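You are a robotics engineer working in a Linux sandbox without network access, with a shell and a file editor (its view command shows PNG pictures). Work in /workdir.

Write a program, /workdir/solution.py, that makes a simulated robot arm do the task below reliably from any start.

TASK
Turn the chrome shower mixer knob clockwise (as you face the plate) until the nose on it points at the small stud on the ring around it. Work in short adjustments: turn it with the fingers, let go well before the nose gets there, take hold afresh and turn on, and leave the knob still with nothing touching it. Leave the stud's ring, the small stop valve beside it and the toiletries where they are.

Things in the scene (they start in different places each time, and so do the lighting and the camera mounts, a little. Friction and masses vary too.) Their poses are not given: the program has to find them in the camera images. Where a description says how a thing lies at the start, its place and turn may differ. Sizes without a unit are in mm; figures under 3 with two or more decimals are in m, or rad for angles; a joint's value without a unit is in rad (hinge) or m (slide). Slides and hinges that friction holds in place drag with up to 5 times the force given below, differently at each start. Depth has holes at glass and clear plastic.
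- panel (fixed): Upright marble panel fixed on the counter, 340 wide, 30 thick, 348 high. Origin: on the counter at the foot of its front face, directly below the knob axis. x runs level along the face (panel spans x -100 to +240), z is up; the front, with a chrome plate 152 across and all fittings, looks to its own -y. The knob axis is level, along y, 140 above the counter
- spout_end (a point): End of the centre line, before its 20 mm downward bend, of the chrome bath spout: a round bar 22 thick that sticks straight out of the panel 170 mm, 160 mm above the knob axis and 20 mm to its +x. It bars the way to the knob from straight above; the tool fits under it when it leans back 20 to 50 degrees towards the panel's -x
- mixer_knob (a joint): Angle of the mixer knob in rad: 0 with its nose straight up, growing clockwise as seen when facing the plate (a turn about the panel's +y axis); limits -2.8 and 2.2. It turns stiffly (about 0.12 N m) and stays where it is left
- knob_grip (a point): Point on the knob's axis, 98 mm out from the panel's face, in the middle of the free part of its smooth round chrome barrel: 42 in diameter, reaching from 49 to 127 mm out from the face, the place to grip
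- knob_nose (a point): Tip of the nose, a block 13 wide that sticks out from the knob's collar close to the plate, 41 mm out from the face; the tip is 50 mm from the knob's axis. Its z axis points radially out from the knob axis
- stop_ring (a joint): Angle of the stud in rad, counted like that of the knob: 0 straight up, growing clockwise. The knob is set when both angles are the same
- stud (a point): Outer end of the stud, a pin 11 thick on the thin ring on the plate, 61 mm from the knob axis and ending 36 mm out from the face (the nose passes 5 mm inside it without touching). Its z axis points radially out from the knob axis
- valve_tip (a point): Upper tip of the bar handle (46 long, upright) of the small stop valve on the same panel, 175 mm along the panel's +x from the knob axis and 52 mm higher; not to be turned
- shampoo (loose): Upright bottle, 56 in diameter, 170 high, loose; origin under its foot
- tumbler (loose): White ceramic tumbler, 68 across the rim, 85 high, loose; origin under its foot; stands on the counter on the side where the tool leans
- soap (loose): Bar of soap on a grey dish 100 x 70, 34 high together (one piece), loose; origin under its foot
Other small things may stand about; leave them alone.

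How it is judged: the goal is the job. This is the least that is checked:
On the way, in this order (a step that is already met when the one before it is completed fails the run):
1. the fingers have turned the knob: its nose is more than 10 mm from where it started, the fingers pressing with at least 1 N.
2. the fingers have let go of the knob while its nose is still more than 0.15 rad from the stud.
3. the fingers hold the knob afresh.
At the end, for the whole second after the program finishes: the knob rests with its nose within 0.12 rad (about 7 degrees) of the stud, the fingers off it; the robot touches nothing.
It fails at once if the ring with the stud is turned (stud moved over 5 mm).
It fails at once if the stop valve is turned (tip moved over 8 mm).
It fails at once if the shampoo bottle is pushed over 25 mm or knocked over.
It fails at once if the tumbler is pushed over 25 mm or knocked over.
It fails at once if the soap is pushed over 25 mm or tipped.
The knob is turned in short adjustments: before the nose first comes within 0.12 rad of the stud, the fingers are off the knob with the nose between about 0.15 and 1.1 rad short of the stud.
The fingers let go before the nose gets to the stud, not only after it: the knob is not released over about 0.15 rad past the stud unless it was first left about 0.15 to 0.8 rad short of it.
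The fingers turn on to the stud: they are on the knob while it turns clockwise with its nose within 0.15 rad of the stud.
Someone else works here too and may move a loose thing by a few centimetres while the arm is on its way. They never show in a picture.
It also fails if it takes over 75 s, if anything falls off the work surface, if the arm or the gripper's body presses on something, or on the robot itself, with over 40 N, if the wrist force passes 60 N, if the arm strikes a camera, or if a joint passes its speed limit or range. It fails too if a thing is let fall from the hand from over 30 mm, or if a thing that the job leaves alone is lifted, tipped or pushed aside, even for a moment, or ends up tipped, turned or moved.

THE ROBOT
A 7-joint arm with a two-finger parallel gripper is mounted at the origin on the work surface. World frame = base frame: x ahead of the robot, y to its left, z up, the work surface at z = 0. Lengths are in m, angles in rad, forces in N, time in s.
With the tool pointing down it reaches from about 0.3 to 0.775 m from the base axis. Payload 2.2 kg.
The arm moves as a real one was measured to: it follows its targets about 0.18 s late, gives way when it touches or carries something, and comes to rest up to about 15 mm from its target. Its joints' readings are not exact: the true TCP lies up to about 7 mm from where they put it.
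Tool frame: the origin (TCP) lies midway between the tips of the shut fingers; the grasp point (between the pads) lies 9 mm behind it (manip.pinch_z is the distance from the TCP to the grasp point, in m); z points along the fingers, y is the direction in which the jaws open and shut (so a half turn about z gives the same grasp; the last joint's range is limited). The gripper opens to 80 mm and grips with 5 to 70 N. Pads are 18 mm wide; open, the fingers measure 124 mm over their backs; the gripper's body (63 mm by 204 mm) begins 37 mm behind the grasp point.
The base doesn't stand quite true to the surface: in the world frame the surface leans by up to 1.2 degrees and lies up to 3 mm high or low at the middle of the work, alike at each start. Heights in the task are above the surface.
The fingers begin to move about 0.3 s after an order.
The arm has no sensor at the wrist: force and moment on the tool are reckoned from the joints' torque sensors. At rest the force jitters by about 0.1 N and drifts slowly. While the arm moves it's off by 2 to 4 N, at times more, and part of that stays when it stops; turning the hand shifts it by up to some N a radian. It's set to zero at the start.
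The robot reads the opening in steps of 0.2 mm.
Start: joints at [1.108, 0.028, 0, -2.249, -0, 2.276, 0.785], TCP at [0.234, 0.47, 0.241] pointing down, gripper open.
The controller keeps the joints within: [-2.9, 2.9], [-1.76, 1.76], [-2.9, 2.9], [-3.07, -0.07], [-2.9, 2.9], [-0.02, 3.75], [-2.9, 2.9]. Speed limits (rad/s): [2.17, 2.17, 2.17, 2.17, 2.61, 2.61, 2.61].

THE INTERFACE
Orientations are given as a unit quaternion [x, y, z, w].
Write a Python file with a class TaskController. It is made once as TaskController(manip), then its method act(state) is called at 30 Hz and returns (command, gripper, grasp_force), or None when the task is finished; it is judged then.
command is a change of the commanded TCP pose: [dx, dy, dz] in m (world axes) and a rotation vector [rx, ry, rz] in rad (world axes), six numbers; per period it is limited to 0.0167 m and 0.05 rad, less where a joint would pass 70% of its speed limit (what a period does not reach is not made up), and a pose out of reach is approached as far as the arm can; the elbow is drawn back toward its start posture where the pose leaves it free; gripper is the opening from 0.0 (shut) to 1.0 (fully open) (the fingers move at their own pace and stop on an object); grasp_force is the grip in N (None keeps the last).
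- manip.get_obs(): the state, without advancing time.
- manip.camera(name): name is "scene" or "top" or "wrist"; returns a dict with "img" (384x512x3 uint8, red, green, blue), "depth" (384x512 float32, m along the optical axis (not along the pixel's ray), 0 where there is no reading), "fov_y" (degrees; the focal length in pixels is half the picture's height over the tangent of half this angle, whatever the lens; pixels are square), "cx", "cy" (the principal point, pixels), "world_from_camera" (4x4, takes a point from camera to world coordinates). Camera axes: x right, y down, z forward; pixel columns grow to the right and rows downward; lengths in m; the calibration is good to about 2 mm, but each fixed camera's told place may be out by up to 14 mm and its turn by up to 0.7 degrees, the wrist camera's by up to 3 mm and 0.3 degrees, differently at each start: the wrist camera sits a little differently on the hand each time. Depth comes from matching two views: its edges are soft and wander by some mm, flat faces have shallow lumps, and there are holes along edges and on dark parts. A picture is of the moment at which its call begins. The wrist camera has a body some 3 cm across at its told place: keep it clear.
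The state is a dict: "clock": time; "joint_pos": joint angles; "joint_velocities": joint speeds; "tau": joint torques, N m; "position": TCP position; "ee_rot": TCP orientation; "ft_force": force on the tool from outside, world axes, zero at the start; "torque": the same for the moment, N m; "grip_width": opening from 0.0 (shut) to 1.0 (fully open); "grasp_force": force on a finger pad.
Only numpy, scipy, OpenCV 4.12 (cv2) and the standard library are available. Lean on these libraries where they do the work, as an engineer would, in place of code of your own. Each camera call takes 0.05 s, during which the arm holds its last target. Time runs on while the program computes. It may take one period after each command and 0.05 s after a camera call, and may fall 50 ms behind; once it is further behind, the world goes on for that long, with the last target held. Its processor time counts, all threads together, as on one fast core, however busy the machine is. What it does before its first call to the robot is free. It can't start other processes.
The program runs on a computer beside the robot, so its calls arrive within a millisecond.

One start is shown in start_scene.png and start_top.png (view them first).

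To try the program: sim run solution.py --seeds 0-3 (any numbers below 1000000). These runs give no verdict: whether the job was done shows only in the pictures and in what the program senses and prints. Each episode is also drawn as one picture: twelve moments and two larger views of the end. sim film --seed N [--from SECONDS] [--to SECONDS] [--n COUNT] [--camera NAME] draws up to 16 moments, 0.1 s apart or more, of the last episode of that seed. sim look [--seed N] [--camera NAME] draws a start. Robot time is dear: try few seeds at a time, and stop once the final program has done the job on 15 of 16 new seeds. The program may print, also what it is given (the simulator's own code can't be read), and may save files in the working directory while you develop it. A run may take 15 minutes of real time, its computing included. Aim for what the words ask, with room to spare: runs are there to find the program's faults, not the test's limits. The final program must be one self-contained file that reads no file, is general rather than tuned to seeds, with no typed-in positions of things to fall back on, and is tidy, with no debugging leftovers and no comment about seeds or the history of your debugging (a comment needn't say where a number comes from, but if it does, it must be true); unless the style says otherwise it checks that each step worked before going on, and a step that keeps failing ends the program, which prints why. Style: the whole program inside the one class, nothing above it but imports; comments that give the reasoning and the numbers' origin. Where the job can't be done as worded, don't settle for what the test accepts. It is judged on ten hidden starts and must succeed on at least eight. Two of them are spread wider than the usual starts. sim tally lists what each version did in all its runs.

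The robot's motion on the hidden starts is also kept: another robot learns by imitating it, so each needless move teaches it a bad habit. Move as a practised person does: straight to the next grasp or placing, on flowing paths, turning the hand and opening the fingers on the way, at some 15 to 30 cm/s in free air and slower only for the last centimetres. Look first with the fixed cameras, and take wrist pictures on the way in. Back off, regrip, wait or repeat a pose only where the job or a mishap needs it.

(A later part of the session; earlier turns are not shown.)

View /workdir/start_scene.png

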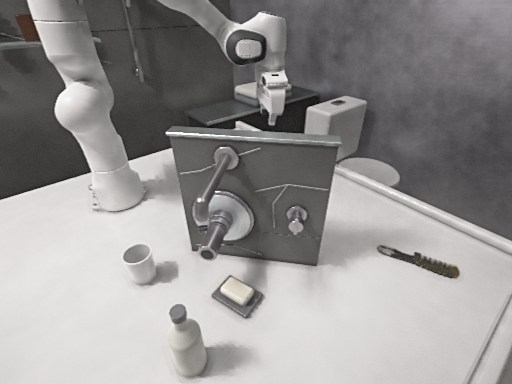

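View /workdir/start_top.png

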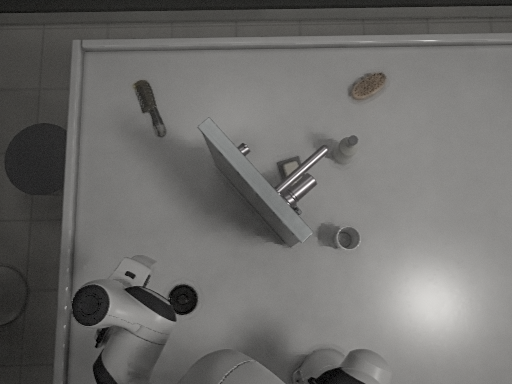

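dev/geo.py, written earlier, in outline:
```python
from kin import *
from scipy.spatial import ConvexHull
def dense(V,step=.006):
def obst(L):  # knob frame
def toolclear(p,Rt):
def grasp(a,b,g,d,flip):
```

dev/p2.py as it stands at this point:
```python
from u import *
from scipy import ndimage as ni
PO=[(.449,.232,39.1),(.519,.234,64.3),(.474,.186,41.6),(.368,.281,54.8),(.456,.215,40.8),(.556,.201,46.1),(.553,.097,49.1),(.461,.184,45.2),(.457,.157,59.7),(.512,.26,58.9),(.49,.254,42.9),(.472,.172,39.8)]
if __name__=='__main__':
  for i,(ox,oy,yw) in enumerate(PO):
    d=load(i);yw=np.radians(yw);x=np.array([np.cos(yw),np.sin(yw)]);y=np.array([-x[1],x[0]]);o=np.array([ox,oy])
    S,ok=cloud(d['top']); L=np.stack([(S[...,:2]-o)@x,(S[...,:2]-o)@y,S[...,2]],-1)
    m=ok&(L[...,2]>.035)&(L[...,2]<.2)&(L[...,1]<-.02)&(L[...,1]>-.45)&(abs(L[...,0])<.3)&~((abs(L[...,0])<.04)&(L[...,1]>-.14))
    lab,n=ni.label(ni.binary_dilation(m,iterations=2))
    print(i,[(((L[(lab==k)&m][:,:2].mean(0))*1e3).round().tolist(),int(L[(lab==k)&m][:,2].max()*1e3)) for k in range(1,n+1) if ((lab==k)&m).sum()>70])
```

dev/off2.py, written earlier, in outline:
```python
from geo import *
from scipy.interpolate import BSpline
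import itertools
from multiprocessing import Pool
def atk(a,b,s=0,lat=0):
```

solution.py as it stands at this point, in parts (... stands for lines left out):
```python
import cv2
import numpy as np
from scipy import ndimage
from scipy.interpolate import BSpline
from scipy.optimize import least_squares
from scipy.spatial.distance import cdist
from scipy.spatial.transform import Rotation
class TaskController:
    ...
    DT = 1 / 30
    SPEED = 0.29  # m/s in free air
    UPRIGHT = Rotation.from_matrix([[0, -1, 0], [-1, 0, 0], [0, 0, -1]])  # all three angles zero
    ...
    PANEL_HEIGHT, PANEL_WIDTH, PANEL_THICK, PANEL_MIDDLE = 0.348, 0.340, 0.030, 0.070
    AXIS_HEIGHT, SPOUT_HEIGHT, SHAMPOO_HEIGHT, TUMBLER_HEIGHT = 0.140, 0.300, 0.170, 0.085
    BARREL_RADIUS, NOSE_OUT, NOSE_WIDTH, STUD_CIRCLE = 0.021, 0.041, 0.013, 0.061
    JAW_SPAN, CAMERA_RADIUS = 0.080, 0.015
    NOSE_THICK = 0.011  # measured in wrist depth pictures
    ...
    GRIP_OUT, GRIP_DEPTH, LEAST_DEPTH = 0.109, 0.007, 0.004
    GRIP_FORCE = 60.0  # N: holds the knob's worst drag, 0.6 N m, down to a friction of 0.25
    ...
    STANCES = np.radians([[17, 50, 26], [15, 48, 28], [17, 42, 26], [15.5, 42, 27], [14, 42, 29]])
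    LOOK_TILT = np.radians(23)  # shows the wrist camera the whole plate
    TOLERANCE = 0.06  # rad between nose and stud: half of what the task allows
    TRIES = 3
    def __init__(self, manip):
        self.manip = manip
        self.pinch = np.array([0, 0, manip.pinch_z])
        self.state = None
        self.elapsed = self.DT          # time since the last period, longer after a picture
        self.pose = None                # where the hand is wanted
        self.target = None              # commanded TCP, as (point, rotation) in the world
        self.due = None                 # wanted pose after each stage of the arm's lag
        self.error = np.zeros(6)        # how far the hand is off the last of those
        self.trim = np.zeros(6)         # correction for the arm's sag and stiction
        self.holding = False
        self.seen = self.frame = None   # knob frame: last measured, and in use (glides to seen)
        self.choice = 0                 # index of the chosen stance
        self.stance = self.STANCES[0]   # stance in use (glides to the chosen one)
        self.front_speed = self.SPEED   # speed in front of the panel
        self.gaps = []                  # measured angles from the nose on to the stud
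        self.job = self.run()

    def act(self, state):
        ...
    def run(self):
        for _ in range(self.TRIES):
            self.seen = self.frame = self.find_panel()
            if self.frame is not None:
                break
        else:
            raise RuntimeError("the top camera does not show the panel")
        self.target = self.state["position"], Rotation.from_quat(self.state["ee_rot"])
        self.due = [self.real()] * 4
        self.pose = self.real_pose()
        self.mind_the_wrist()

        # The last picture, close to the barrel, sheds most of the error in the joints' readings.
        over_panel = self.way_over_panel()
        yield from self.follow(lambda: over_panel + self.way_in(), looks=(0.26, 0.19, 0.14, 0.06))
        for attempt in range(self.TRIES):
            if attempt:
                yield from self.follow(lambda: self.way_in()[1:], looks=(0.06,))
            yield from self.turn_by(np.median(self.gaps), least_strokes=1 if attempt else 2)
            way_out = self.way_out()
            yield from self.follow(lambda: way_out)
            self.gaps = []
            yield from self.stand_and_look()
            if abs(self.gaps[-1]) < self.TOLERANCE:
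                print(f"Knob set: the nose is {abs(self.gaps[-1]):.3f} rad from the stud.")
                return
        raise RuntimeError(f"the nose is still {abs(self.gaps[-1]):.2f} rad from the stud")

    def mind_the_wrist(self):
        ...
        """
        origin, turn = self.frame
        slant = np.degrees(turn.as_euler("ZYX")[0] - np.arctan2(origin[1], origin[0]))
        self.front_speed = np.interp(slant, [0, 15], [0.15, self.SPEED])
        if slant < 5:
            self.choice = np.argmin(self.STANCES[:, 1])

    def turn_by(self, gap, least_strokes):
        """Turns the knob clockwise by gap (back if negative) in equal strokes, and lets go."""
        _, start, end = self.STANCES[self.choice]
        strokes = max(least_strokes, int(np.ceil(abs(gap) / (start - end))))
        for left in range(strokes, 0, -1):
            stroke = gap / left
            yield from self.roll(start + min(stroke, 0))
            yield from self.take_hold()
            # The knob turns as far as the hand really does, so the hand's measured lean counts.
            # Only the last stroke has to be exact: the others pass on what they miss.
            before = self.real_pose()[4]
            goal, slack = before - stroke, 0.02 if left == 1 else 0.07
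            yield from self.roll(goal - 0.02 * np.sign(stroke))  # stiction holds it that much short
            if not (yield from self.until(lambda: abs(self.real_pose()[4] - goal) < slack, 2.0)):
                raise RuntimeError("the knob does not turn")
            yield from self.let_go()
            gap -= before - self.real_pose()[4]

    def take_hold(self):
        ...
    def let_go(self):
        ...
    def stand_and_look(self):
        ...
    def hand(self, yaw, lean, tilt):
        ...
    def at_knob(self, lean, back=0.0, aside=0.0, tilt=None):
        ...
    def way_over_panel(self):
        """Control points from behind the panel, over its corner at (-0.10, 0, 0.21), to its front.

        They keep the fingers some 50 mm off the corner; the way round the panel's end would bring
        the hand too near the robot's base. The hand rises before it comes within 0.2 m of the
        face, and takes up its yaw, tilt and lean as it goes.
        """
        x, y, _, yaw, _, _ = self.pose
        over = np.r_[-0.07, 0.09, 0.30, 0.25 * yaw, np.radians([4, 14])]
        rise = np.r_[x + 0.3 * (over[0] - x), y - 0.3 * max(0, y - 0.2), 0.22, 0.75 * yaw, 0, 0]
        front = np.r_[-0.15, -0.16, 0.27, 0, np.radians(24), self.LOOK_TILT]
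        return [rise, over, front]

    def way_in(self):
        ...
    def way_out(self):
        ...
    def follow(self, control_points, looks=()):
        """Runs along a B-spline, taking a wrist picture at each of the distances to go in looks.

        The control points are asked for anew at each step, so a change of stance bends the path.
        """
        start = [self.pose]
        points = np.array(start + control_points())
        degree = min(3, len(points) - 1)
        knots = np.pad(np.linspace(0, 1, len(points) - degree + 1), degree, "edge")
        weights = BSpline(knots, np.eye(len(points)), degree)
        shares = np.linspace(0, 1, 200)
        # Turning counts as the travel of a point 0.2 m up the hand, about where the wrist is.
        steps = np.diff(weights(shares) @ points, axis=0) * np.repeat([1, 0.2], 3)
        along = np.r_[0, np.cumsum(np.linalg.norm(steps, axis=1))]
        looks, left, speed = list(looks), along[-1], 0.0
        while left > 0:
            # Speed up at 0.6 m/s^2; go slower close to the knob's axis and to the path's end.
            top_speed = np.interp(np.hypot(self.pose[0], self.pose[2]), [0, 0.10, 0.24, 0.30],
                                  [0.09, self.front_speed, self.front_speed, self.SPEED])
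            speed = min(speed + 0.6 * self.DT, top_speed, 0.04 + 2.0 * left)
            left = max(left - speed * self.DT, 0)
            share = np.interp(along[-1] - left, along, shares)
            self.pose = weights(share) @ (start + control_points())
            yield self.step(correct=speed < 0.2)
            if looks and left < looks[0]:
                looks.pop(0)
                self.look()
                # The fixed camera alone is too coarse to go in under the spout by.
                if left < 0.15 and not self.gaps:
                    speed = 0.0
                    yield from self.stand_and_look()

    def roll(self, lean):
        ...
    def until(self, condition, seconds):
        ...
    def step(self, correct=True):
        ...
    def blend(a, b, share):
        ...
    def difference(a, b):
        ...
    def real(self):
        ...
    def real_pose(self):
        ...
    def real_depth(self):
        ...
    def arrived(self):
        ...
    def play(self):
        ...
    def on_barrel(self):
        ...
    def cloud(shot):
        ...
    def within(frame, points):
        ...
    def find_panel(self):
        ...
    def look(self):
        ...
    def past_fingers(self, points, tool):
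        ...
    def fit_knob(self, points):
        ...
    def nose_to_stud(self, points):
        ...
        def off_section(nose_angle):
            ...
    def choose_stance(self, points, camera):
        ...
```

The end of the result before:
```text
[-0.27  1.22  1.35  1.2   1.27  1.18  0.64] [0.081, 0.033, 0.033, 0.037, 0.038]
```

```bash
cd /workdir/dev && cat > off2.py <<'E'
import sys;sys.path.insert(0,'..')
from geo import *
from p2 import PO
from solution import TaskController as TC
np.set_printoptions(suppress=True,linewidth=240,precision=2)
class M: pinch_z=.0088
W=np.array([-0.27,1.22,1.35,1.2,1.27,1.18,0.64])*.01
def run(o,yaw,ch=0,cls=TC,kw=1,strokes=3,quiet=False,trace=False):
    yaw=np.radians(yaw);T=cls(M());q=Q0.copy();T.choice=ch;T.stance=T.STANCES[ch]
    def st():
        F=fk(q)[7];T.state=dict(position=F[:3,3],ee_rot=R.from_matrix(F[:3,:3]).as_quat(),ft_force=np.zeros(3),grip_width=1,clock=0)
    st();T.step=lambda correct=True:setattr(T,'stance',T.stance+.15*(T.STANCES[T.choice]-T.stance));T.seen=T.frame=np.r_[o,.14],R.from_euler('z',yaw);Rp=T.frame[1].as_matrix()
    T.pose=T.real_pose();T.mind_the_wrist();ov=T.way_over_panel()
    def job():
        yield from ((0,x) for x in T.follow(lambda:ov+T.way_in()))
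        for i in range(strokes):
            yield from ((1,x) for x in T.roll(T.stance[1]))
            yield from ((1,x) for x in T.until(lambda:False,.9))
            yield from ((1,x) for x in T.roll(T.stance[2]))
            yield from ((1,x) for x in T.until(lambda:False,.5))
        wo=T.way_out()
        yield from ((2,x) for x in T.follow(lambda:wo))
    best={};vm=np.zeros(3);lim=9;n=0;qa=None;em=0
    for i,(ph,_) in enumerate(job()):
        p,Rt=T.frame[0]+Rp@T.pose[:3],Rp@T.hand(*T.pose[3:]).as_matrix();p=p+Rt[:,2]*.0088;q1=q.copy()
        for k in (kw,0):
            F=fk(q);J=jac(F);e=np.r_[p-F[7][:3,3],R.from_matrix(Rt@F[7][:3,:3].T).as_rotvec()];Ji=J.T@np.linalg.inv(J@J.T+1e-4*np.eye(6));nn=np.linalg.svd(J)[2][-1]
            q=np.clip(q+Ji@e+k*nn*(nn@(W*(Q0-q))),LO,HI)
        vm[ph]=max(vm[ph],(abs(q-q1)*30/np.array([2.17]*4+[2.61]*3)).max());lim=min(lim,(q-LO).min(),(HI-q).min());n+=ph==0
        if ph==0: qa=q.copy()
        if trace and i%6==0: print(ph,q)
        if i%4: continue
        c={k:v for k,v in clear(q,o,yaw).items() if k[0][:2] in('l4','l5') or k[0]=='l6' or (ph==0 and np.hypot(T.pose[0],T.pose[2])>.15)}
        z=0 if ph==0 and np.hypot(T.pose[0],T.pose[2])>.15 else 1
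        for k,v in c.items():
            if z not in best or v<best[z][0]: best[z]=(v,k)
    if not quiet: print(o,round(np.degrees(yaw)),'slant %.0f r %.2f'%(np.degrees(yaw-np.arctan2(o[1],o[0])),np.hypot(*o)),'ch',T.choice,'T%.1f'%(n/30),'v',vm,'lim %.2f'%lim,qa,q,[f'{k[0]}-{k[1]} {v*1e3:.0f}' for v,k in best.values()],flush=True)
    return vm,lim,best,qa
if __name__=='__main__':
    print(PO)
    run((.398,.213),40);run((.398,.213),40,2);run((.398,.213),40,4);run((.398,.213),40,kw=1.5);run((.398,.213),40,kw=2);run((.459,.251),40,2);run((.459,.251),40,0)
    for x in (.35,.39,.43):
      for y in (.08,.15,.22,.29):
        for yaw in (34,42,52,64): run((x,y),yaw)
E
time OMP_NUM_THREADS=1 python3 off2.py
```

```text
[(0.449, 0.232, 39.1), (0.519, 0.234, 64.3), (0.474, 0.186, 41.6), (0.368, 0.281, 54.8), (0.456, 0.215, 40.8), (0.556, 0.201, 46.1), (0.553, 0.097, 49.1), (0.461, 0.184, 45.2), (0.457, 0.157, 59.7), (0.512, 0.26, 58.9), (0.49, 0.254, 42.9), (0.472, 0.172, 39.8)]
(0.398, 0.213) 40 slant 12 r 0.45 ch 0 T4.5 v [0.79 0.45 0.43] lim 0.35 [ 0.99  0.25 -0.86 -2.53  1.85  2.27  0.08] [-0.19 -0.06 -0.01 -2.65  1.33  2.18  0.22] ['l5hub-spout 23', 'f1-panel 54']
(0.398, 0.213) 40 slant 12 r 0.45 ch 2 T4.5 v [0.69 0.43 0.43] lim 0.38 [ 0.81  0.19 -0.64 -2.51  1.67  2.43  0.26] [-0.13 -0.1  -0.01 -2.62  1.18  2.25  0.45] ['l5hub-spout 23', 'f1-panel 54']
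(0.398, 0.213) 40 slant 12 r 0.45 ch 4 T4.5 v [0.74 0.42 0.45] lim 0.37 [ 0.84  0.18 -0.65 -2.51  1.74  2.49  0.22] [-0.07 -0.1  -0.07 -2.62  1.17  2.25  0.45] ['l6-panel 17', 'f1-panel 54']
(0.398, 0.213) 40 slant 12 r 0.45 ch 0 T4.5 v [0.7  0.47 0.44] lim 0.36 [ 0.65  0.19 -0.52 -2.53  1.82  2.35  0.05] [-0.33 -0.06  0.13 -2.65  1.33  2.17  0.22] ['l5hub-spout 24', 'f1-panel 54']
(0.398, 0.213) 40 slant 12 r 0.45 ch 0 T4.5 v [0.65 0.47 0.44] lim 0.37 [ 0.46  0.17 -0.33 -2.53  1.81  2.38  0.04] [-0.37 -0.06  0.17 -2.65  1.33  2.17  0.22] ['l5hub-spout 24', 'f1-panel 54']
(0.459, 0.251) 40 slant 11 r 0.52 ch 2 T4.5 v [0.5  0.46 0.44] lim 0.58 [ 0.56  0.31 -0.34 -2.3   1.64  2.48  0.36] [-0.23  0.05  0.2  -2.45  1.22  2.31  0.52] ['l5hub-panel 21', 'f1-panel 55']
(0.459, 0.251) 40 slant 11 r 0.52 ch 0 T4.5 v [0.59 0.5  0.44] lim 0.54 [ 0.59  0.32 -0.4  -2.33  1.83  2.37  0.15] [-0.29  0.08  0.21 -2.48  1.39  2.26  0.28] ['l5hub-panel 21', 'f1-panel 55']
(0.35, 0.08) 34 slant 21 r 0.36 ch 0 T4.6 v [0.68 0.38 0.42] lim 0.22 [ 1.32 -0.78 -1.64 -2.78  0.88  2.99  0.33] [ 0.72 -0.66 -1.43 -2.77  0.44  2.45  0.59] ['f1-panel 53', 'l5hub-panel 21']
(0.35, 0.08) 42 slant 29 r 0.36 ch 0 T4.6 v [0.73 0.33 0.33] lim 0.31 [ 1.49 -0.47 -1.75 -2.66  1.11  2.65  0.15] [ 0.93 -0.66 -1.56 -2.64  0.36  2.36  0.6 ] ['f1-panel 52', 'l5hub-panel 21']
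(0.35, 0.08) 52 slant 39 r 0.36 ch 0 T4.6 v [0.49 0.32 0.31] lim 0.52 [ 0.38  0.18 -0.61 -2.53  1.35  2.09 -0.01] [-0.68  0.1   0.14 -2.42  0.9   1.9   0.14] ['f1-panel 52', 'l5hub-spout 16']
(0.35, 0.08) 64 slant 51 r 0.36 ch 0 T4.5 v [0.43 0.29 0.28] lim 0.53 [ 0.2   0.24 -0.41 -2.43  1.19  2.01 -0.01] [-0.72  0.23  0.27 -2.25  0.76  1.83  0.15] ['f1-panel 52', 'l5hub-spout 15']
(0.35, 0.15) 34 slant 11 r 0.38 ch 0 T4.8 v [0.81 0.47 0.48] lim 0.12 [ 1.5  -0.99 -1.65 -2.84  0.76  3.31  0.48] [ 0.79 -0.77 -1.36 -2.91  0.41  2.66  0.72] ['l5hub-panel 14', 'f1-panel 52']
(0.35, 0.15) 42 slant 19 r 0.38 ch 0 T4.4 v [0.78 0.41 0.42] lim 0.23 [ 1.61 -0.69 -1.66 -2.69  1.19  2.95  0.13] [ 0.96 -0.71 -1.46 -2.77  0.41  2.53  0.66] ['f1-panel 53', 'l5hub-panel 16']
(0.35, 0.15) 52 slant 29 r 0.38 ch 0 T4.4 v [0.59 0.36 0.35] lim 0.46 [ 0.64  0.17 -0.69 -2.57  1.51  2.17  0.01] [-0.43  0.02  0.05 -2.53  1.03  1.98  0.16] ['f1-panel 52', 'l5hub-spout 18']
(0.35, 0.15) 64 slant 41 r 0.38 ch 0 T4.4 v [0.44 0.32 0.31] lim 0.59 [ 0.39  0.22 -0.42 -2.46  1.32  2.09  0.02] [-0.51  0.16  0.2  -2.35  0.89  1.9   0.17] ['f1-panel 52', 'l5hub-spout 17']
(0.35, 0.22) 34 slant 2 r 0.41 ch 2 T5.7 v [0.73 0.5  0.49] lim 0.10 [ 1.8  -0.91 -1.63 -2.79  0.87  3.44  0.66] [ 0.92 -0.73 -1.17 -2.96  0.42  2.8   1.02] ['l5hub-panel 9', 'f1-panel 52']
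(0.35, 0.22) 42 slant 10 r 0.41 ch 0 T4.6 v [0.88 0.57 0.44] lim 0.18 [ 1.8  -1.06 -1.64 -2.69  1.13  3.37  0.17] [ 1.11 -0.81 -1.44 -2.87  0.37  2.75  0.8 ] ['l5hub-panel 11', 'f1-panel 52']
(0.35, 0.22) 52 slant 20 r 0.41 ch 0 T4.2 v [0.71 0.4  0.39] lim 0.41 [ 0.86  0.18 -0.72 -2.56  1.67  2.24  0.04] [-0.19 -0.03 -0.   -2.6   1.17  2.08  0.19] ['f1-panel 52', 'l5hub-spout 20']
(0.35, 0.22) 64 slant 32 r 0.41 ch 0 T4.2 v [0.47 0.36 0.34] lim 0.58 [ 0.54  0.23 -0.4  -2.45  1.46  2.17  0.06] [-0.31  0.12  0.16 -2.41  1.01  1.98  0.2 ] ['f1-panel 51', 'l5hub-spout 19']
(0.35, 0.29) 34 slant -6 r 0.45 ch 2 T5.9 v [0.79 0.47 0.48] lim 0.07 [ 2.07 -0.93 -1.71 -2.77  0.66  3.61  0.97] [ 1.2  -0.76 -1.22 -2.99  0.39  3.03  1.19] ['l5hub-panel 6', 'f1-panel 51']
(0.35, 0.29) 42 slant 2 r 0.45 ch 2 T5.4 v [0.6  0.48 0.46] lim 0.22 [ 1.24  0.17 -0.84 -2.57  1.86  2.51  0.24] [ 0.24 -0.22 -0.15 -2.76  1.3   2.39  0.48] ['l5hub-spout 24', 'f1-panel 51']
(0.35, 0.29) 52 slant 12 r 0.45 ch 0 T4.2 v [0.72 0.45 0.43] lim 0.37 [ 0.99  0.21 -0.66 -2.52  1.82  2.31  0.07] [ 0.01 -0.05 -0.01 -2.63  1.32  2.18  0.22] ['l5hub-spout 23', 'f1-panel 51']
(0.35, 0.29) 64 slant 24 r 0.45 ch 0 T4.0 v [0.5  0.4  0.37] lim 0.59 [ 0.66  0.26 -0.35 -2.41  1.58  2.25  0.1 ] [-0.15  0.1   0.16 -2.44  1.14  2.07  0.24] ['h1-panel 40', 'l5hub-spout 22']
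(0.39, 0.08) 34 slant 22 r 0.40 ch 0 T4.6 v [0.91 0.38 0.36] lim 0.31 [ 1.57 -0.53 -1.78 -2.61  1.25  2.78  0.12] [ 0.93 -0.73 -1.55 -2.68  0.34  2.52  0.71] ['l5hub-panel 14', 'f1-panel 54']
(0.39, 0.08) 42 slant 30 r 0.40 ch 0 T4.6 v [0.57 0.36 0.35] lim 0.52 [ 0.4   0.21 -0.63 -2.51  1.5   2.15  0.03] [-0.69  0.07  0.15 -2.47  1.02  1.98  0.18] ['f1-panel 53', 'l5hub-spout 18']
(0.39, 0.08) 52 slant 40 r 0.40 ch 0 T4.6 v [0.45 0.33 0.31] lim 0.58 [ 0.2   0.25 -0.42 -2.42  1.34  2.09  0.04] [-0.76  0.19  0.28 -2.32  0.89  1.92  0.2 ] ['f1-panel 53', 'l5hub-spout 17']
(0.39, 0.08) 64 slant 52 r 0.40 ch 0 T4.6 v [0.44 0.29 0.27] lim 0.57 [ 0.08  0.31 -0.28 -2.3   1.17  2.01  0.04] [-0.79  0.33  0.38 -2.13  0.73  1.85  0.23] ['f1-panel 52', 'l5hub-spout 16']
(0.39, 0.15) 34 slant 13 r 0.42 ch 0 T4.6 v [0.91 0.52 0.43] lim 0.23 [ 1.65 -0.9  -1.67 -2.63  1.24  3.2   0.11] [ 0.99 -0.79 -1.48 -2.81  0.36  2.71  0.78] ['l5hub-panel 11', 'f1-panel 54']
(0.39, 0.15) 42 slant 21 r 0.42 ch 0 T4.4 v [0.74 0.4  0.39] lim 0.43 [ 0.72  0.21 -0.76 -2.54  1.66  2.21  0.05] [-0.43 -0.01  0.05 -2.58  1.16  2.07  0.2 ] ['l5hub-spout 20', 'f1-panel 53']
(0.39, 0.15) 52 slant 31 r 0.42 ch 0 T4.4 v [0.49 0.37 0.34] lim 0.58 [ 0.41  0.24 -0.46 -2.45  1.48  2.17  0.06] [-0.54  0.11  0.2  -2.42  1.03  2.    0.21] ['f1-panel 52', 'l5hub-spout 19']
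(0.39, 0.15) 64 slant 43 r 0.42 ch 0 T4.4 v [0.39 0.32 0.3 ] lim 0.64 [ 0.25  0.3  -0.28 -2.34  1.29  2.09  0.07] [-0.61  0.26  0.33 -2.23  0.86  1.92  0.23] ['f1-panel 52', 'l5hub-spout 18']
(0.39, 0.22) 34 slant 5 r 0.45 ch 2 T5.3 v [0.64 0.46 0.45] lim 0.24 [ 1.18  0.19 -0.97 -2.57  1.82  2.45  0.25] [ 0.02 -0.2  -0.13 -2.74  1.26  2.35  0.47] ['l5hub-spout 23', 'f1-panel 53']
(0.39, 0.22) 42 slant 13 r 0.45 ch 0 T4.4 v [0.79 0.45 0.42] lim 0.35 [ 0.98  0.24 -0.84 -2.54  1.83  2.27  0.07] [-0.17 -0.06 -0.01 -2.64  1.31  2.17  0.22] ['l5hub-spout 22', 'f1-panel 52']
(0.39, 0.22) 52 slant 23 r 0.45 ch 0 T4.3 v [0.56 0.41 0.38] lim 0.54 [ 0.59  0.24 -0.46 -2.44  1.62  2.24  0.08] [-0.32  0.07  0.15 -2.48  1.16  2.08  0.23] ['l5hub-spout 22', 'f1-panel 53']
(0.39, 0.22) 64 slant 35 r 0.45 ch 0 T4.2 v [0.42 0.36 0.33] lim 0.70 [ 0.4   0.3  -0.27 -2.33  1.41  2.17  0.1 ] [-0.43  0.22  0.3  -2.29  0.98  2.    0.26] ['f1-panel 52', 'l5hub-spout 20']
(0.39, 0.29) 34 slant -3 r 0.49 ch 2 T5.9 v [0.6  0.52 0.49] lim 0.21 [ 1.33  0.26 -0.95 -2.52  1.97  2.5   0.3 ] [ 0.27 -0.21 -0.15 -2.75  1.43  2.48  0.5 ] ['l5hub-panel 26', 'f1-panel 52']
(0.39, 0.29) 42 slant 5 r 0.49 ch 0 T5.0 v [0.65 0.51 0.45] lim 0.31 [ 1.06  0.26 -0.74 -2.49  1.97  2.36  0.1 ] [ 0.04 -0.07 -0.02 -2.67  1.48  2.28  0.23] ['l5hub-spout 26', 'f1-panel 52']
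(0.39, 0.29) 52 slant 15 r 0.49 ch 0 T4.1 v [0.63 0.46 0.42] lim 0.52 [ 0.73  0.27 -0.43 -2.4   1.76  2.32  0.11] [-0.13  0.05  0.14 -2.51  1.3   2.18  0.25] ['l5hub-spout 25', 'f1-panel 52']
(0.39, 0.29) 64 slant 27 r 0.49 ch 0 T4.1 v [0.45 0.4  0.36] lim 0.72 [ 0.51  0.33 -0.23 -2.29  1.52  2.25  0.15] [-0.28  0.2   0.3  -2.31  1.09  2.09  0.29] ['l5hub-spout 23', 'f1-panel 51']
(0.43, 0.08) 34 slant 23 r 0.44 ch 0 T4.6 v [0.64 0.4  0.38] lim 0.53 [ 0.4   0.25 -0.62 -2.47  1.62  2.2   0.07] [-0.7   0.06  0.18 -2.49  1.14  2.07  0.22] ['l5hub-spout 21', 'f1-panel 55']
(0.43, 0.08) 42 slant 31 r 0.44 ch 0 T4.6 v [0.49 0.37 0.34] lim 0.64 [ 0.21  0.28 -0.42 -2.39  1.48  2.16  0.08] [-0.78  0.16  0.29 -2.36  1.02  2.02  0.24] ['f1-panel 54', 'l5hub-spout 20']
(0.43, 0.08) 52 slant 41 r 0.44 ch 0 T4.6 v [0.39 0.33 0.3 ] lim 0.63 [ 0.08  0.32 -0.29 -2.29  1.32  2.1   0.09] [-0.84  0.28  0.4  -2.2   0.86  1.96  0.27] ['f1-panel 54', 'l5hub-spout 19']
(0.43, 0.08) 64 slant 53 r 0.44 ch 0 T4.6 v [0.43 0.28 0.25] lim 0.62 [-0.01  0.39 -0.17 -2.17  1.15  2.01  0.1 ] [-0.83  0.43  0.47 -2.    0.68  1.87  0.31] ['f1-panel 53', 'l5hub-spout 17']
(0.43, 0.15) 34 slant 15 r 0.46 ch 0 T4.5 v [0.82 0.44 0.42] lim 0.41 [ 0.74  0.26 -0.78 -2.5   1.79  2.25  0.09] [-0.42 -0.02  0.07 -2.59  1.29  2.16  0.22] ['l5hub-spout 22', 'f1-panel 54']
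(0.43, 0.15) 42 slant 23 r 0.46 ch 0 T4.5 v [0.57 0.41 0.38] lim 0.57 [ 0.44  0.26 -0.48 -2.42  1.63  2.23  0.09] [-0.54  0.08  0.2  -2.46  1.16  2.09  0.24] ['l5hub-spout 22', 'f1-panel 53']
(0.43, 0.15) 52 slant 33 r 0.46 ch 0 T4.4 v [0.44 0.37 0.34] lim 0.70 [ 0.26  0.31 -0.31 -2.33  1.45  2.17  0.11] [-0.64  0.21  0.33 -2.3   1.    2.03  0.26] ['f1-panel 53', 'l5hub-spout 21']
(0.43, 0.15) 64 slant 45 r 0.46 ch 0 T4.4 v [0.36 0.31 0.28] lim 0.68 [ 0.14  0.37 -0.18 -2.21  1.25  2.09  0.13] [-0.68  0.37  0.44 -2.1   0.8   1.95  0.31] ['f1-panel 52', 'l5hub-spout 19']
(0.43, 0.22) 34 slant 7 r 0.48 ch 0 T5.0 v [0.69 0.5  0.45] lim 0.33 [ 0.97  0.28 -0.82 -2.49  1.95  2.31  0.11] [-0.17 -0.06  0.02 -2.65  1.45  2.26  0.23] ['l5hub-spout 25', 'f1-panel 55']
(0.43, 0.22) 42 slant 15 r 0.48 ch 0 T4.3 v [0.68 0.46 0.42] lim 0.50 [ 0.64  0.27 -0.51 -2.41  1.77  2.31  0.11] [-0.31  0.04  0.15 -2.52  1.31  2.18  0.25] ['l5hub-spout 24', 'f1-panel 54']
(0.43, 0.22) 52 slant 25 r 0.48 ch 0 T4.3 v [0.49 0.41 0.37] lim 0.67 [ 0.42  0.31 -0.31 -2.32  1.57  2.25  0.14] [-0.45  0.17  0.29 -2.36  1.13  2.11  0.28] ['l5hub-spout 23', 'f1-panel 53']
(0.43, 0.22) 64 slant 37 r 0.48 ch 0 T4.3 v [0.37 0.35 0.31] lim 0.76 [ 0.28  0.38 -0.16 -2.2   1.36  2.17  0.16] [-0.53  0.33  0.42 -2.16  0.91  2.03  0.33] ['f1-panel 53', 'l5hub-spout 22']
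(0.43, 0.29) 34 slant 0 r 0.52 ch 2 T5.9 v [0.46 0.54 0.48] lim 0.35 [ 0.85  0.26 -0.5  -2.4   1.88  2.57  0.32] [ 0.08 -0.09  0.02 -2.62  1.42  2.44  0.51] ['l5hub-panel 21', 'f1-panel 54']
(0.43, 0.29) 42 slant 8 r 0.52 ch 0 T4.7 v [0.59 0.52 0.45] lim 0.46 [ 0.75  0.3  -0.46 -2.37  1.9   2.39  0.13] [-0.11  0.03  0.13 -2.54  1.46  2.28  0.26] ['l5hub-panel 21', 'f1-panel 54']
(0.43, 0.29) 52 slant 18 r 0.52 ch 0 T4.1 v [0.53 0.46 0.41] lim 0.65 [ 0.55  0.34 -0.28 -2.28  1.69  2.33  0.17] [-0.28  0.15  0.28 -2.39  1.25  2.2   0.3 ] ['l5hub-panel 22', 'f1-panel 54']
(0.43, 0.29) 64 slant 30 r 0.52 ch 0 T4.1 v [0.4  0.39 0.33] lim 0.81 [ 0.39  0.4  -0.13 -2.16  1.45  2.25  0.2 ] [-0.4   0.31  0.43 -2.18  1.01  2.12  0.36] ['l5hub-panel 23', 'f1-panel 53']

real	0m46.216s
user	0m45.364s
sys	0m0.189s
```

```bash
cd /workdir/dev && nproc && cat > off3.py <<'E'
from off2 import *
from multiprocessing import Pool
HARD=[((.398,.213),40),((.37,.28),40),((.37,.2),38),((.37,.1),38),((.35,.15),42),((.35,.22),34),((.35,.08),34),((.39,.15),34),((.35,.29),34)]
def mk(dxo=0,dxf=0,dyf=0,sp=None,top=.29,ch=0,back=.17,lf=24):
    class C(TC):
        SPEED=top
        def mind_the_wrist(s):
            super().mind_the_wrist();s.choice=max(s.choice,ch)
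            if sp: s.front_speed=min(sp,s.front_speed)
        def way_over_panel(s):
            a,b,c=super().way_over_panel();a[0]+=.3*dxo;b[0]+=dxo;c[0]+=dxf;c[1]+=dyf;c[4]=np.radians(lf);return [a,b,c]
        def way_in(s):
            w=super().way_in();w[0]=s.at_knob(s.stance[1],back,.025,s.LOOK_TILT);return w
    return C
def ev(kw):
    out=[]
    for o,yaw in HARD:
        vm,lim,best,qa=run(o,yaw,cls=mk(**kw),kw=.8,strokes=1,quiet=True);out.append('%5.2f/%.2f'%(qa[2],vm[0]))
    return ' '.join(out)+' '+str(kw)
if __name__=='__main__':
    K=[{},dict(ch=2),dict(sp=.15),dict(sp=.15,ch=2),dict(top=.2),dict(top=.18,sp=.15,ch=2),dict(top=.15,sp=.15,ch=2),dict(dxo=.1),dict(dxo=.1,dxf=.06),dict(dxo=.1,dxf=.06,ch=2),dict(dyf=-.06),dict(dyf=-.06,ch=2,sp=.15),dict(dxo=.1,dxf=.06,ch=2,sp=.15),dict(lf=10),dict(lf=40),dict(back=.12),dict(back=.22)]
    with Pool(4) as p:
        for r in p.imap(ev,K): print(r,flush=True)
E
time OMP_NUM_THREADS=1 python3 off3.py
```

```text
4
-1.86/1.13 -0.96/0.60 -1.67/0.83 -1.70/0.73 -1.66/0.76 -1.64/0.70 -1.66/0.64 -1.68/0.86 -1.72/0.75 {}
-0.76/0.73 -0.96/0.60 -1.69/0.82 -1.19/1.31 -1.67/0.68 -1.64/0.70 -1.61/0.62 -1.73/0.83 -1.72/0.75 {'ch': 2}
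-0.82/0.45 -0.87/0.52 -1.64/0.55 -1.12/1.22 -1.69/0.45 -1.64/0.64 -1.63/0.40 -1.69/0.51 -1.72/0.75 {'sp': 0.15}
-0.60/0.39 -0.87/0.52 -0.98/0.44 -0.76/0.34 -0.86/0.37 -1.64/0.64 -1.26/0.36 -0.87/0.42 -1.72/0.75 {'sp': 0.15, 'ch': 2}
-0.78/0.55 -0.77/0.55 -1.70/0.67 -0.99/0.49 -1.72/0.57 -1.62/0.69 -1.63/0.52 -1.74/0.65 -1.71/0.78 {'top': 0.2}
-0.51/0.36 -0.71/0.51 -0.74/0.44 -0.59/0.31 -0.66/0.35 -1.62/0.67 -0.79/0.34 -0.67/0.40 -1.71/0.79 {'top': 0.18, 'sp': 0.15, 'ch': 2}
-0.47/0.35 -0.65/0.49 -0.67/0.43 -0.53/0.30 -0.60/0.34 -1.60/0.68 -0.69/0.33 -0.60/0.39 -1.70/0.82 {'top': 0.15, 'sp': 0.15, 'ch': 2}
-0.95/0.79 -0.83/0.61 -1.66/0.86 -1.71/0.76 -1.66/0.78 -1.63/0.72 -1.65/0.66 -1.67/0.90 -1.71/0.77 {'dxo': 0.1}
-0.74/0.74 -0.66/0.58 -1.73/0.86 -1.77/0.86 -1.68/0.76 -1.61/0.74 -1.64/0.67 -1.73/0.90 -1.69/0.84 {'dxo': 0.1, 'dxf': 0.06}
-0.59/0.66 -0.66/0.58 -0.92/0.68 -0.85/0.59 -0.97/0.60 -1.61/0.74 -1.60/0.61 -0.91/0.71 -1.69/0.84 {'dxo': 0.1, 'dxf': 0.06, 'ch': 2}
-0.82/0.74 -0.76/0.59 -1.64/0.84 -1.74/0.71 -1.66/0.74 -1.63/0.71 -1.64/0.63 -1.67/0.88 -1.71/0.77 {'dyf': -0.06}
-0.51/0.35 -0.70/0.49 -0.78/0.43 -0.64/0.31 -0.71/0.35 -1.62/0.65 -0.93/0.35 -0.72/0.40 -1.71/0.77 {'dyf': -0.06, 'ch': 2, 'sp': 0.15}
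-0.46/0.36 -0.61/0.49 -0.69/0.43 -0.60/0.31 -0.66/0.35 -1.61/0.68 -0.80/0.35 -0.64/0.40 -1.69/0.84 {'dxo': 0.1, 'dxf': 0.06, 'ch': 2, 'sp': 0.15}
-0.88/0.81 -0.78/0.63 -1.66/0.88 -1.73/0.77 -1.66/0.79 -1.63/0.73 -1.65/0.68 -1.67/0.91 -1.71/0.80 {'lf': 10}
-1.71/0.91 -1.84/0.72 -1.69/0.78 -1.70/0.66 -1.67/0.71 -1.65/0.68 -1.67/0.61 -1.69/0.80 -1.72/0.70 {'lf': 40}
-0.99/0.85 -0.86/0.64 -1.66/0.86 -1.70/0.78 -1.66/0.79 -1.64/0.71 -1.66/0.67 -1.68/0.89 -1.71/0.77 {'back': 0.12}
-1.81/0.94 -1.09/0.70 -1.68/0.80 -1.70/0.70 -1.66/0.74 -1.65/0.69 -1.66/0.63 -1.69/0.84 -1.72/0.72 {'back': 0.22}

real	0m24.548s
user	1m20.779s
sys	0m0.249s
```

```bash
cd /workdir && cp solution.py dev/solution_v14.py && python3 - <<'E'
s=open('solution.py').read()
a=s.index('    def mind_the_wrist');b=s.index('    def turn_by')
s=s[:a]+'''    def mind_the_arm(self):
        """Judges how cramped the arm will be at this panel, and leans less if it is.

        If the panel's face runs nearly towards the base, the hand comes in almost in line with
        the forearm, where the wrist's joints have to swing fast and far. If the wrist comes near
        the base, a fast way in throws the elbow over to the far side. The limits are from trials
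        on a kinematic model of the arm.
        """
        origin, turn = self.frame
        slant = np.degrees(turn.as_euler("ZYX")[0] - np.arctan2(origin[1], origin[0]))
        wrist = origin + turn.apply([-0.16, -0.17, 0])  # seen from above, in the first stance
        self.cramped = max(np.interp(slant, [0, 15], [1, 0]),
                           np.interp(np.hypot(*wrist[:2]), [0.39, 0.45], [1, 0]))
        if self.cramped > 0.65:
            self.choice = np.argmin(self.STANCES[:, 1])

'''+s[b:]
s=s.replace("self.mind_the_wrist()","self.mind_the_arm()")
s=s.replace("        self.front_speed = self.SPEED   # speed in front of the panel\n","        self.cramped = 0.0              # 0 if the arm has room at the panel, up to 1\n")
s=s.replace('''        face, and takes up its yaw, tilt and lean as it goes.
''','''        face, and takes up its yaw, tilt and lean as it goes. A cramped arm crosses further along
        the panel, away from the base.
''')
s=s.replace("over = np.r_[-0.07, 0.09,","over = np.r_[-0.07 + 0.10 * self.cramped, 0.09,")
s=s.replace("front = np.r_[-0.15, -0.16, 0.27,","front = np.r_[-0.15 + 0.06 * self.cramped, -0.16, 0.27,")
s=s.replace('''        looks, left, speed = list(looks), along[-1], 0.0
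''','''        looks, left, speed = list(looks), along[-1], 0.0
        in_front = self.SPEED - 0.14 * self.cramped  # speed in front of the panel
''')
s=s.replace("[0.09, self.front_speed, self.front_speed, self.SPEED]","[0.09, in_front, in_front, self.SPEED]")
open('solution.py','w').write(s)
E
cd dev; sed -i 's/mind_the_wrist/mind_the_arm/' off2.py; sed -i "s/'ch',T.choice,/'ch',T.choice,'cr %.1f'%T.cramped,/" off2.py; cat > off4.py <<'E'
from off2 import *
from multiprocessing import Pool
def f(a): run(*a,kw=.8,strokes=2)
if __name__=='__main__':
  with Pool(4) as p: p.map(f,[((.398,.213),40),((.459,.251),40),((.449,.232),39),((.55,.3),30),((.6,.32),34),((.52,.28),36)]+[((x,y),yaw) for x in (.35,.39,.43,.47) for y in (.08,.18,.29) for yaw in (34,42,52,64)])
E
OMP_NUM_THREADS=1 python3 off4.py | sort | cut -c1-230; awk 'length>100' ../solution.py
```

```text
(0.35, 0.08) 34 slant 21 r 0.36 ch 2 cr 1.0 T6.7 v [0.35 0.37 0.34] lim 0.30 [ 0.61  0.03 -0.8  -2.69  1.46  2.4   0.16] [-0.25 -0.18 -0.31 -2.69  0.93  2.12  0.38] ['f1-panel 52', 'l5hub-spout 19']
(0.35, 0.08) 42 slant 29 r 0.36 ch 2 cr 1.0 T6.5 v [0.27 0.34 0.31] lim 0.41 [ 0.41  0.08 -0.6  -2.62  1.35  2.31  0.16] [-0.34 -0.07 -0.19 -2.57  0.89  2.03  0.33] ['f1-panel 52', 'l5hub-spout 18']
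(0.35, 0.08) 52 slant 39 r 0.36 ch 0 cr 0.6 T5.3 v [0.36 0.32 0.29] lim 0.52 [ 0.37  0.18 -0.6  -2.53  1.35  2.09 -0.01] [-0.47  0.1  -0.07 -2.42  0.91  1.88  0.13] ['f1-panel 51', 'l5hub-spout 16']
(0.35, 0.08) 64 slant 51 r 0.36 ch 0 cr 0.0 T4.5 v [0.45 0.29 0.27] lim 0.53 [ 0.3   0.25 -0.5  -2.42  1.2   1.99 -0.02] [-0.49  0.22  0.04 -2.25  0.8   1.8   0.13] ['f1-panel 52', 'l5hub-spout 15']
(0.35, 0.18) 34 slant 7 r 0.39 ch 2 cr 1.0 T6.4 v [0.55 0.62 0.5 ] lim 0.15 [ 1.73 -0.29 -1.62 -2.68  1.66  2.8   0.11] [ 0.73 -0.59 -1.06 -2.9   0.63  2.62  0.78] ['l5hub-spout 23', 'f1-panel 52']
(0.35, 0.18) 42 slant 15 r 0.39 ch 2 cr 1.0 T6.3 v [0.38 0.4  0.37] lim 0.29 [ 0.78  0.07 -0.68 -2.64  1.59  2.44  0.19] [ 0.02 -0.19 -0.28 -2.71  1.04  2.21  0.42] ['f1-panel 52', 'l5hub-spout 20']
(0.35, 0.18) 52 slant 25 r 0.39 ch 2 cr 1.0 T6.1 v [0.27 0.35 0.33] lim 0.45 [ 0.54  0.12 -0.46 -2.56  1.42  2.35  0.2 ] [-0.1  -0.05 -0.14 -2.56  0.97  2.09  0.37] ['f1-panel 52', 'l5hub-spout 19']
(0.35, 0.18) 64 slant 37 r 0.39 ch 0 cr 0.3 T4.5 v [0.41 0.33 0.31] lim 0.58 [ 0.51  0.22 -0.46 -2.46  1.39  2.12  0.03] [-0.23  0.14 -0.02 -2.38  0.96  1.92  0.17] ['f1-panel 52', 'l5hub-spout 18']
(0.35, 0.29) 34 slant -6 r 0.45 ch 2 cr 1.0 T6.1 v [0.84 0.52 0.48] lim 0.08 [ 2.07 -0.97 -1.69 -2.76  0.74  3.62  0.88] [ 1.19 -0.76 -1.21 -2.99  0.43  3.03  1.16] ['l5hub-panel 7', 'f1-panel 51']
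(0.35, 0.29) 42 slant 2 r 0.45 ch 2 cr 1.0 T6.0 v [0.51 0.47 0.44] lim 0.25 [ 1.08  0.14 -0.68 -2.56  1.85  2.54  0.23] [ 0.38 -0.23 -0.29 -2.76  1.28  2.42  0.49] ['l5hub-spout 24', 'f1-panel 50']
(0.35, 0.29) 52 slant 12 r 0.45 ch 2 cr 1.0 T5.9 v [0.33 0.42 0.38] lim 0.43 [ 0.76  0.18 -0.39 -2.49  1.64  2.47  0.26] [ 0.19 -0.09 -0.13 -2.61  1.16  2.25  0.46] ['l5hub-spout 23', 'f1-panel 51']
(0.35, 0.29) 64 slant 24 r 0.45 ch 0 cr 0.2 T4.2 v [0.46 0.38 0.35] lim 0.59 [ 0.7   0.26 -0.39 -2.41  1.59  2.24  0.1 ] [ 0.03  0.1  -0.01 -2.44  1.15  2.06  0.23] ['h1-panel 40', 'l5hub-spout 22']
(0.39, 0.08) 34 slant 22 r 0.40 ch 2 cr 1.0 T6.8 v [0.31 0.36 0.34] lim 0.43 [ 0.37  0.12 -0.55 -2.57  1.47  2.36  0.2 ] [-0.36 -0.08 -0.15 -2.58  0.99  2.11  0.38] ['l5hub-spout 20', 'f1-panel 51']
(0.39, 0.08) 42 slant 30 r 0.40 ch 0 cr 0.6 T5.5 v [0.39 0.35 0.32] lim 0.52 [ 0.37  0.21 -0.6  -2.51  1.49  2.15  0.03] [-0.48  0.07 -0.06 -2.47  1.03  1.97  0.18] ['f1-panel 51', 'l5hub-spout 18']
(0.39, 0.08) 52 slant 40 r 0.40 ch 0 cr 0.0 T4.6 v [0.47 0.32 0.3 ] lim 0.58 [ 0.29  0.27 -0.52 -2.41  1.36  2.07  0.04] [-0.53  0.18  0.04 -2.31  0.92  1.89  0.18] ['f1-panel 53', 'l5hub-spout 17']
(0.39, 0.08) 64 slant 52 r 0.40 ch 0 cr 0.0 T4.6 v [0.45 0.28 0.26] lim 0.57 [ 0.17  0.32 -0.36 -2.3   1.19  1.99  0.03] [-0.58  0.31  0.16 -2.13  0.78  1.81  0.19] ['f1-panel 52', 'l5hub-spout 16']
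(0.39, 0.18) 34 slant 9 r 0.43 ch 2 cr 1.0 T6.5 v [0.44 0.43 0.4 ] lim 0.30 [ 0.77  0.12 -0.67 -2.59  1.71  2.47  0.22] [ 0.02 -0.19 -0.25 -2.71  1.16  2.3   0.46] ['l5hub-spout 22', 'f1-panel 51']
(0.39, 0.18) 42 slant 17 r 0.43 ch 2 cr 1.0 T6.4 v [0.32 0.39 0.36] lim 0.43 [ 0.54  0.16 -0.46 -2.52  1.56  2.41  0.24] [-0.11 -0.08 -0.13 -2.59  1.08  2.18  0.42] ['l5hub-spout 21', 'f1-panel 52']
(0.39, 0.18) 52 slant 27 r 0.43 ch 0 cr 0.4 T4.7 v [0.43 0.37 0.34] lim 0.57 [ 0.52  0.24 -0.49 -2.45  1.55  2.19  0.07] [-0.24  0.09 -0.03 -2.45  1.1   2.02  0.21] ['f1-panel 52', 'l5hub-spout 20']
(0.39, 0.18) 64 slant 39 r 0.43 ch 0 cr 0.0 T4.3 v [0.42 0.32 0.3 ] lim 0.67 [ 0.39  0.3  -0.36 -2.34  1.36  2.1   0.08] [-0.33  0.23  0.1  -2.25  0.94  1.92  0.22] ['f1-panel 52', 'l5hub-spout 18']
(0.39, 0.29) 34 slant -3 r 0.49 ch 2 cr 1.0 T6.2 v [0.59 0.5  0.47] lim 0.25 [ 1.11  0.21 -0.73 -2.51  1.96  2.56  0.27] [ 0.41 -0.21 -0.29 -2.75  1.41  2.51  0.51] ['l5hub-panel 26', 'f1-panel 51']
(0.39, 0.29) 42 slant 5 r 0.49 ch 2 cr 1.0 T6.1 v [0.39 0.46 0.42] lim 0.39 [ 0.78  0.21 -0.42 -2.45  1.78  2.53  0.28] [ 0.21 -0.11 -0.13 -2.63  1.29  2.36  0.49] ['l5hub-spout 26', 'f1-panel 51']
(0.39, 0.29) 52 slant 15 r 0.49 ch 0 cr 0.3 T4.5 v [0.52 0.43 0.39] lim 0.52 [ 0.74  0.27 -0.44 -2.4   1.76  2.32  0.11] [ 0.04  0.05 -0.04 -2.51  1.31  2.17  0.25] ['l5hub-spout 25', 'f1-panel 52']
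(0.39, 0.29) 64 slant 27 r 0.49 ch 0 cr 0.0 T4.1 v [0.45 0.38 0.34] lim 0.72 [ 0.57  0.33 -0.29 -2.29  1.53  2.23  0.15] [-0.1   0.2   0.11 -2.31  1.11  2.06  0.27] ['l5hub-spout 23', 'f1-panel 51']
(0.398, 0.213) 40 slant 12 r 0.45 ch 2 cr 1.0 T6.3 v [0.36 0.42 0.39] lim 0.41 [ 0.63  0.17 -0.46 -2.51  1.66  2.46  0.25] [-0.   -0.1  -0.14 -2.62  1.17  2.26  0.46] ['l5hub-spout 23', 'f1-panel 52']
(0.43, 0.08) 34 slant 23 r 0.44 ch 0 cr 0.5 T5.3 v [0.47 0.38 0.35] lim 0.53 [ 0.39  0.25 -0.61 -2.47  1.62  2.2   0.07] [-0.48  0.06 -0.04 -2.49  1.15  2.06  0.21] ['l5hub-spout 21', 'f1-panel 51']
(0.43, 0.08) 42 slant 31 r 0.44 ch 0 cr 0.0 T4.6 v [0.51 0.35 0.33] lim 0.64 [ 0.31  0.29 -0.52 -2.39  1.5   2.13  0.08] [-0.54  0.15  0.04 -2.36  1.05  1.99  0.22] ['f1-panel 54', 'l5hub-spout 19']
(0.43, 0.08) 52 slant 41 r 0.44 ch 0 cr 0.0 T4.6 v [0.41 0.32 0.29] lim 0.63 [ 0.16  0.33 -0.37 -2.29  1.34  2.07  0.09] [-0.62  0.27  0.16 -2.2   0.91  1.91  0.24] ['f1-panel 54', 'l5hub-spout 18']
(0.43, 0.08) 64 slant 53 r 0.44 ch 0 cr 0.0 T4.6 v [0.45 0.27 0.25] lim 0.62 [ 0.07  0.4  -0.26 -2.17  1.17  1.99  0.09] [-0.64  0.41  0.26 -2.    0.75  1.82  0.26] ['f1-panel 53', 'l5hub-spout 17']
(0.43, 0.18) 34 slant 11 r 0.47 ch 2 cr 0.9 T6.2 v [0.39 0.42 0.39] lim 0.43 [ 0.56  0.2  -0.47 -2.47  1.67  2.46  0.28] [-0.1  -0.07 -0.11 -2.59  1.19  2.27  0.47] ['l5hub-spout 24', 'f1-panel 52']
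(0.43, 0.18) 42 slant 19 r 0.47 ch 0 cr 0.4 T4.8 v [0.51 0.41 0.37] lim 0.54 [ 0.55  0.27 -0.52 -2.42  1.69  2.26  0.1 ] [-0.24  0.06 -0.03 -2.49  1.23  2.12  0.24] ['l5hub-spout 23', 'f1-panel 51']
(0.43, 0.18) 52 slant 29 r 0.47 ch 0 cr 0.0 T4.4 v [0.47 0.37 0.34] lim 0.69 [ 0.41  0.32 -0.39 -2.33  1.52  2.18  0.12] [-0.34  0.18  0.09 -2.33  1.08  2.03  0.25] ['f1-panel 54', 'l5hub-spout 21']
(0.43, 0.18) 64 slant 41 r 0.47 ch 0 cr 0.0 T4.3 v [0.36 0.32 0.29] lim 0.71 [ 0.27  0.38 -0.25 -2.21  1.32  2.1   0.13] [-0.42  0.33  0.22 -2.12  0.9   1.93  0.28] ['f1-panel 53', 'l5hub-spout 20']
(0.43, 0.29) 34 slant 0 r 0.52 ch 2 cr 1.0 T6.3 v [0.43 0.51 0.46] lim 0.39 [ 0.78  0.25 -0.43 -2.39  1.87  2.59  0.32] [ 0.22 -0.09 -0.11 -2.63  1.41  2.45  0.51] ['l5hub-panel 22', 'f1-panel 51']
(0.43, 0.29) 42 slant 8 r 0.52 ch 0 cr 0.5 T4.7 v [0.57 0.48 0.43] lim 0.48 [ 0.76  0.3  -0.47 -2.37  1.9   2.39  0.14] [ 0.07  0.03 -0.04 -2.54  1.46  2.28  0.26] ['l5hub-panel 23', 'f1-panel 52']
(0.43, 0.29) 52 slant 18 r 0.52 ch 0 cr 0.0 T4.1 v [0.54 0.43 0.39] lim 0.65 [ 0.61  0.35 -0.34 -2.28  1.7   2.31  0.17] [-0.08  0.15  0.09 -2.38  1.27  2.17  0.29] ['l5hub-panel 25', 'f1-panel 54']
(0.43, 0.29) 64 slant 30 r 0.52 ch 0 cr 0.0 T4.1 v [0.4  0.37 0.32] lim 0.81 [ 0.44  0.41 -0.19 -2.16  1.46  2.23  0.2 ] [-0.22  0.3   0.24 -2.18  1.06  2.07  0.33] ['l5hub-spout 25', 'f1-panel 53']
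(0.449, 0.232) 39 slant 12 r 0.51 ch 0 cr 0.3 T4.6 v [0.6  0.46 0.41] lim 0.50 [ 0.67  0.3  -0.52 -2.38  1.84  2.34  0.13] [-0.09  0.04 -0.03 -2.52  1.38  2.22  0.26] ['l5hub-panel 25', 'f1-panel 52']
(0.459, 0.251) 40 slant 11 r 0.52 ch 0 cr 0.2 T4.5 v [0.59 0.47 0.42] lim 0.54 [ 0.63  0.33 -0.45 -2.33  1.83  2.36  0.16] [-0.09  0.07  0.02 -2.48  1.4   2.24  0.27] ['l5hub-panel 23', 'f1-panel 52']
(0.47, 0.08) 34 slant 24 r 0.48 ch 0 cr 0.0 T4.7 v [0.56 0.39 0.36] lim 0.65 [ 0.31  0.32 -0.51 -2.35  1.61  2.2   0.13] [-0.54  0.14  0.07 -2.38  1.16  2.08  0.26] ['l5hub-spout 22', 'f1-panel 56']
(0.47, 0.08) 42 slant 32 r 0.48 ch 0 cr 0.0 T4.7 v [0.45 0.35 0.32] lim 0.70 [ 0.16  0.35 -0.37 -2.27  1.47  2.15  0.14] [-0.63  0.24  0.18 -2.25  1.03  2.02  0.28] ['l5hub-spout 21', 'f1-panel 55']
(0.47, 0.08) 52 slant 42 r 0.48 ch 0 cr 0.0 T4.6 v [0.37 0.31 0.28] lim 0.68 [ 0.06  0.41 -0.26 -2.16  1.31  2.08  0.15] [-0.68  0.36  0.28 -2.07  0.88  1.94  0.31] ['f1-panel 54', 'l5hub-spout 20']
(0.47, 0.08) 64 slant 54 r 0.48 ch 0 cr 0.0 T4.6 v [0.43 0.26 0.23] lim 0.66 [-0.01  0.48 -0.16 -2.03  1.14  1.99  0.15] [-0.68  0.51  0.35 -1.86  0.7   1.83  0.34] ['f1-panel 53', 'l5hub-spout 18']
(0.47, 0.18) 34 slant 13 r 0.50 ch 0 cr 0.2 T4.7 v [0.62 0.45 0.4 ] lim 0.52 [ 0.58  0.31 -0.55 -2.37  1.81  2.31  0.14] [-0.22  0.06 -0.02 -2.5   1.36  2.21  0.26] ['l5hub-spout 26', 'f1-panel 52']
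(0.47, 0.18) 42 slant 21 r 0.50 ch 0 cr 0.0 T4.4 v [0.53 0.41 0.37] lim 0.66 [ 0.43  0.34 -0.41 -2.3   1.66  2.26  0.16] [-0.34  0.15  0.1  -2.37  1.22  2.13  0.28] ['l5hub-spout 25', 'f1-panel 55']
(0.47, 0.18) 52 slant 31 r 0.50 ch 0 cr 0.0 T4.4 v [0.41 0.36 0.32] lim 0.78 [ 0.28  0.39 -0.27 -2.2   1.47  2.19  0.18] [-0.45  0.28  0.22 -2.2   1.04  2.05  0.31] ['l5hub-spout 23', 'f1-panel 54']
(0.47, 0.18) 64 slant 43 r 0.50 ch 0 cr 0.0 T4.4 v [0.33 0.31 0.27] lim 0.75 [ 0.17  0.46 -0.15 -2.07  1.27  2.1   0.2 ] [-0.5   0.43  0.33 -1.98  0.84  1.95  0.36] ['f1-panel 53', 'l5hub-spout 22']
(0.47, 0.29) 34 slant 2 r 0.55 ch 2 cr 0.8 T5.8 v [0.39 0.51 0.46] lim 0.52 [ 0.62  0.32 -0.3  -2.28  1.79  2.59  0.38] [ 0.08  0.01  0.01 -2.5   1.39  2.43  0.54] ['l5hub-panel 18', 'f1-panel 52']
(0.47, 0.29) 42 slant 10 r 0.55 ch 0 cr 0.3 T4.5 v [0.53 0.49 0.43] lim 0.61 [ 0.59  0.37 -0.33 -2.24  1.83  2.4   0.19] [-0.08  0.12  0.1  -2.42  1.42  2.28  0.3 ] ['l5hub-panel 19', 'f1-panel 52']
(0.47, 0.29) 52 slant 20 r 0.55 ch 0 cr 0.0 T4.2 v [0.48 0.43 0.37] lim 0.78 [ 0.46  0.42 -0.22 -2.15  1.62  2.33  0.23] [-0.22  0.24  0.23 -2.26  1.22  2.19  0.34] ['l5hub-panel 21', 'f1-panel 54']
(0.47, 0.29) 64 slant 32 r 0.55 ch 0 cr 0.0 T4.2 v [0.35 0.36 0.3 ] lim 0.82 [ 0.33  0.48 -0.1  -2.03  1.39  2.23  0.26] [-0.31  0.4   0.35 -2.04  0.98  2.09  0.4 ] ['l5hub-panel 23', 'f1-panel 53']
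(0.52, 0.28) 36 slant 8 r 0.59 ch 0 cr 0.5 T5.0 v [0.47 0.53 0.45] lim 0.67 [ 0.47  0.42 -0.23 -2.14  1.85  2.47  0.23] [-0.18  0.17  0.2  -2.36  1.47  2.35  0.33] ['f1-panel 52', 'l5hub-panel 14']
(0.55, 0.3) 30 slant 1 r 0.63 ch 2 cr 0.9 T6.1 v [0.29 0.55 0.48] lim 0.73 [ 0.41  0.46 -0.1  -2.05  1.68  2.67  0.52] [-0.14  0.17  0.26 -2.31  1.37  2.52  0.63] ['f1-panel 52', 'l5hub-panel 10']
(0.6, 0.32) 34 slant 6 r 0.68 ch 0 cr 0.6 T5.2 v [0.4  0.57 0.47] lim 0.82 [ 0.3   0.6  -0.01 -1.85  1.73  2.61  0.39] [-0.4   0.38  0.54 -2.13  1.38  2.55  0.46] ['f1-panel 52', 'l5hub-panel 7']
```

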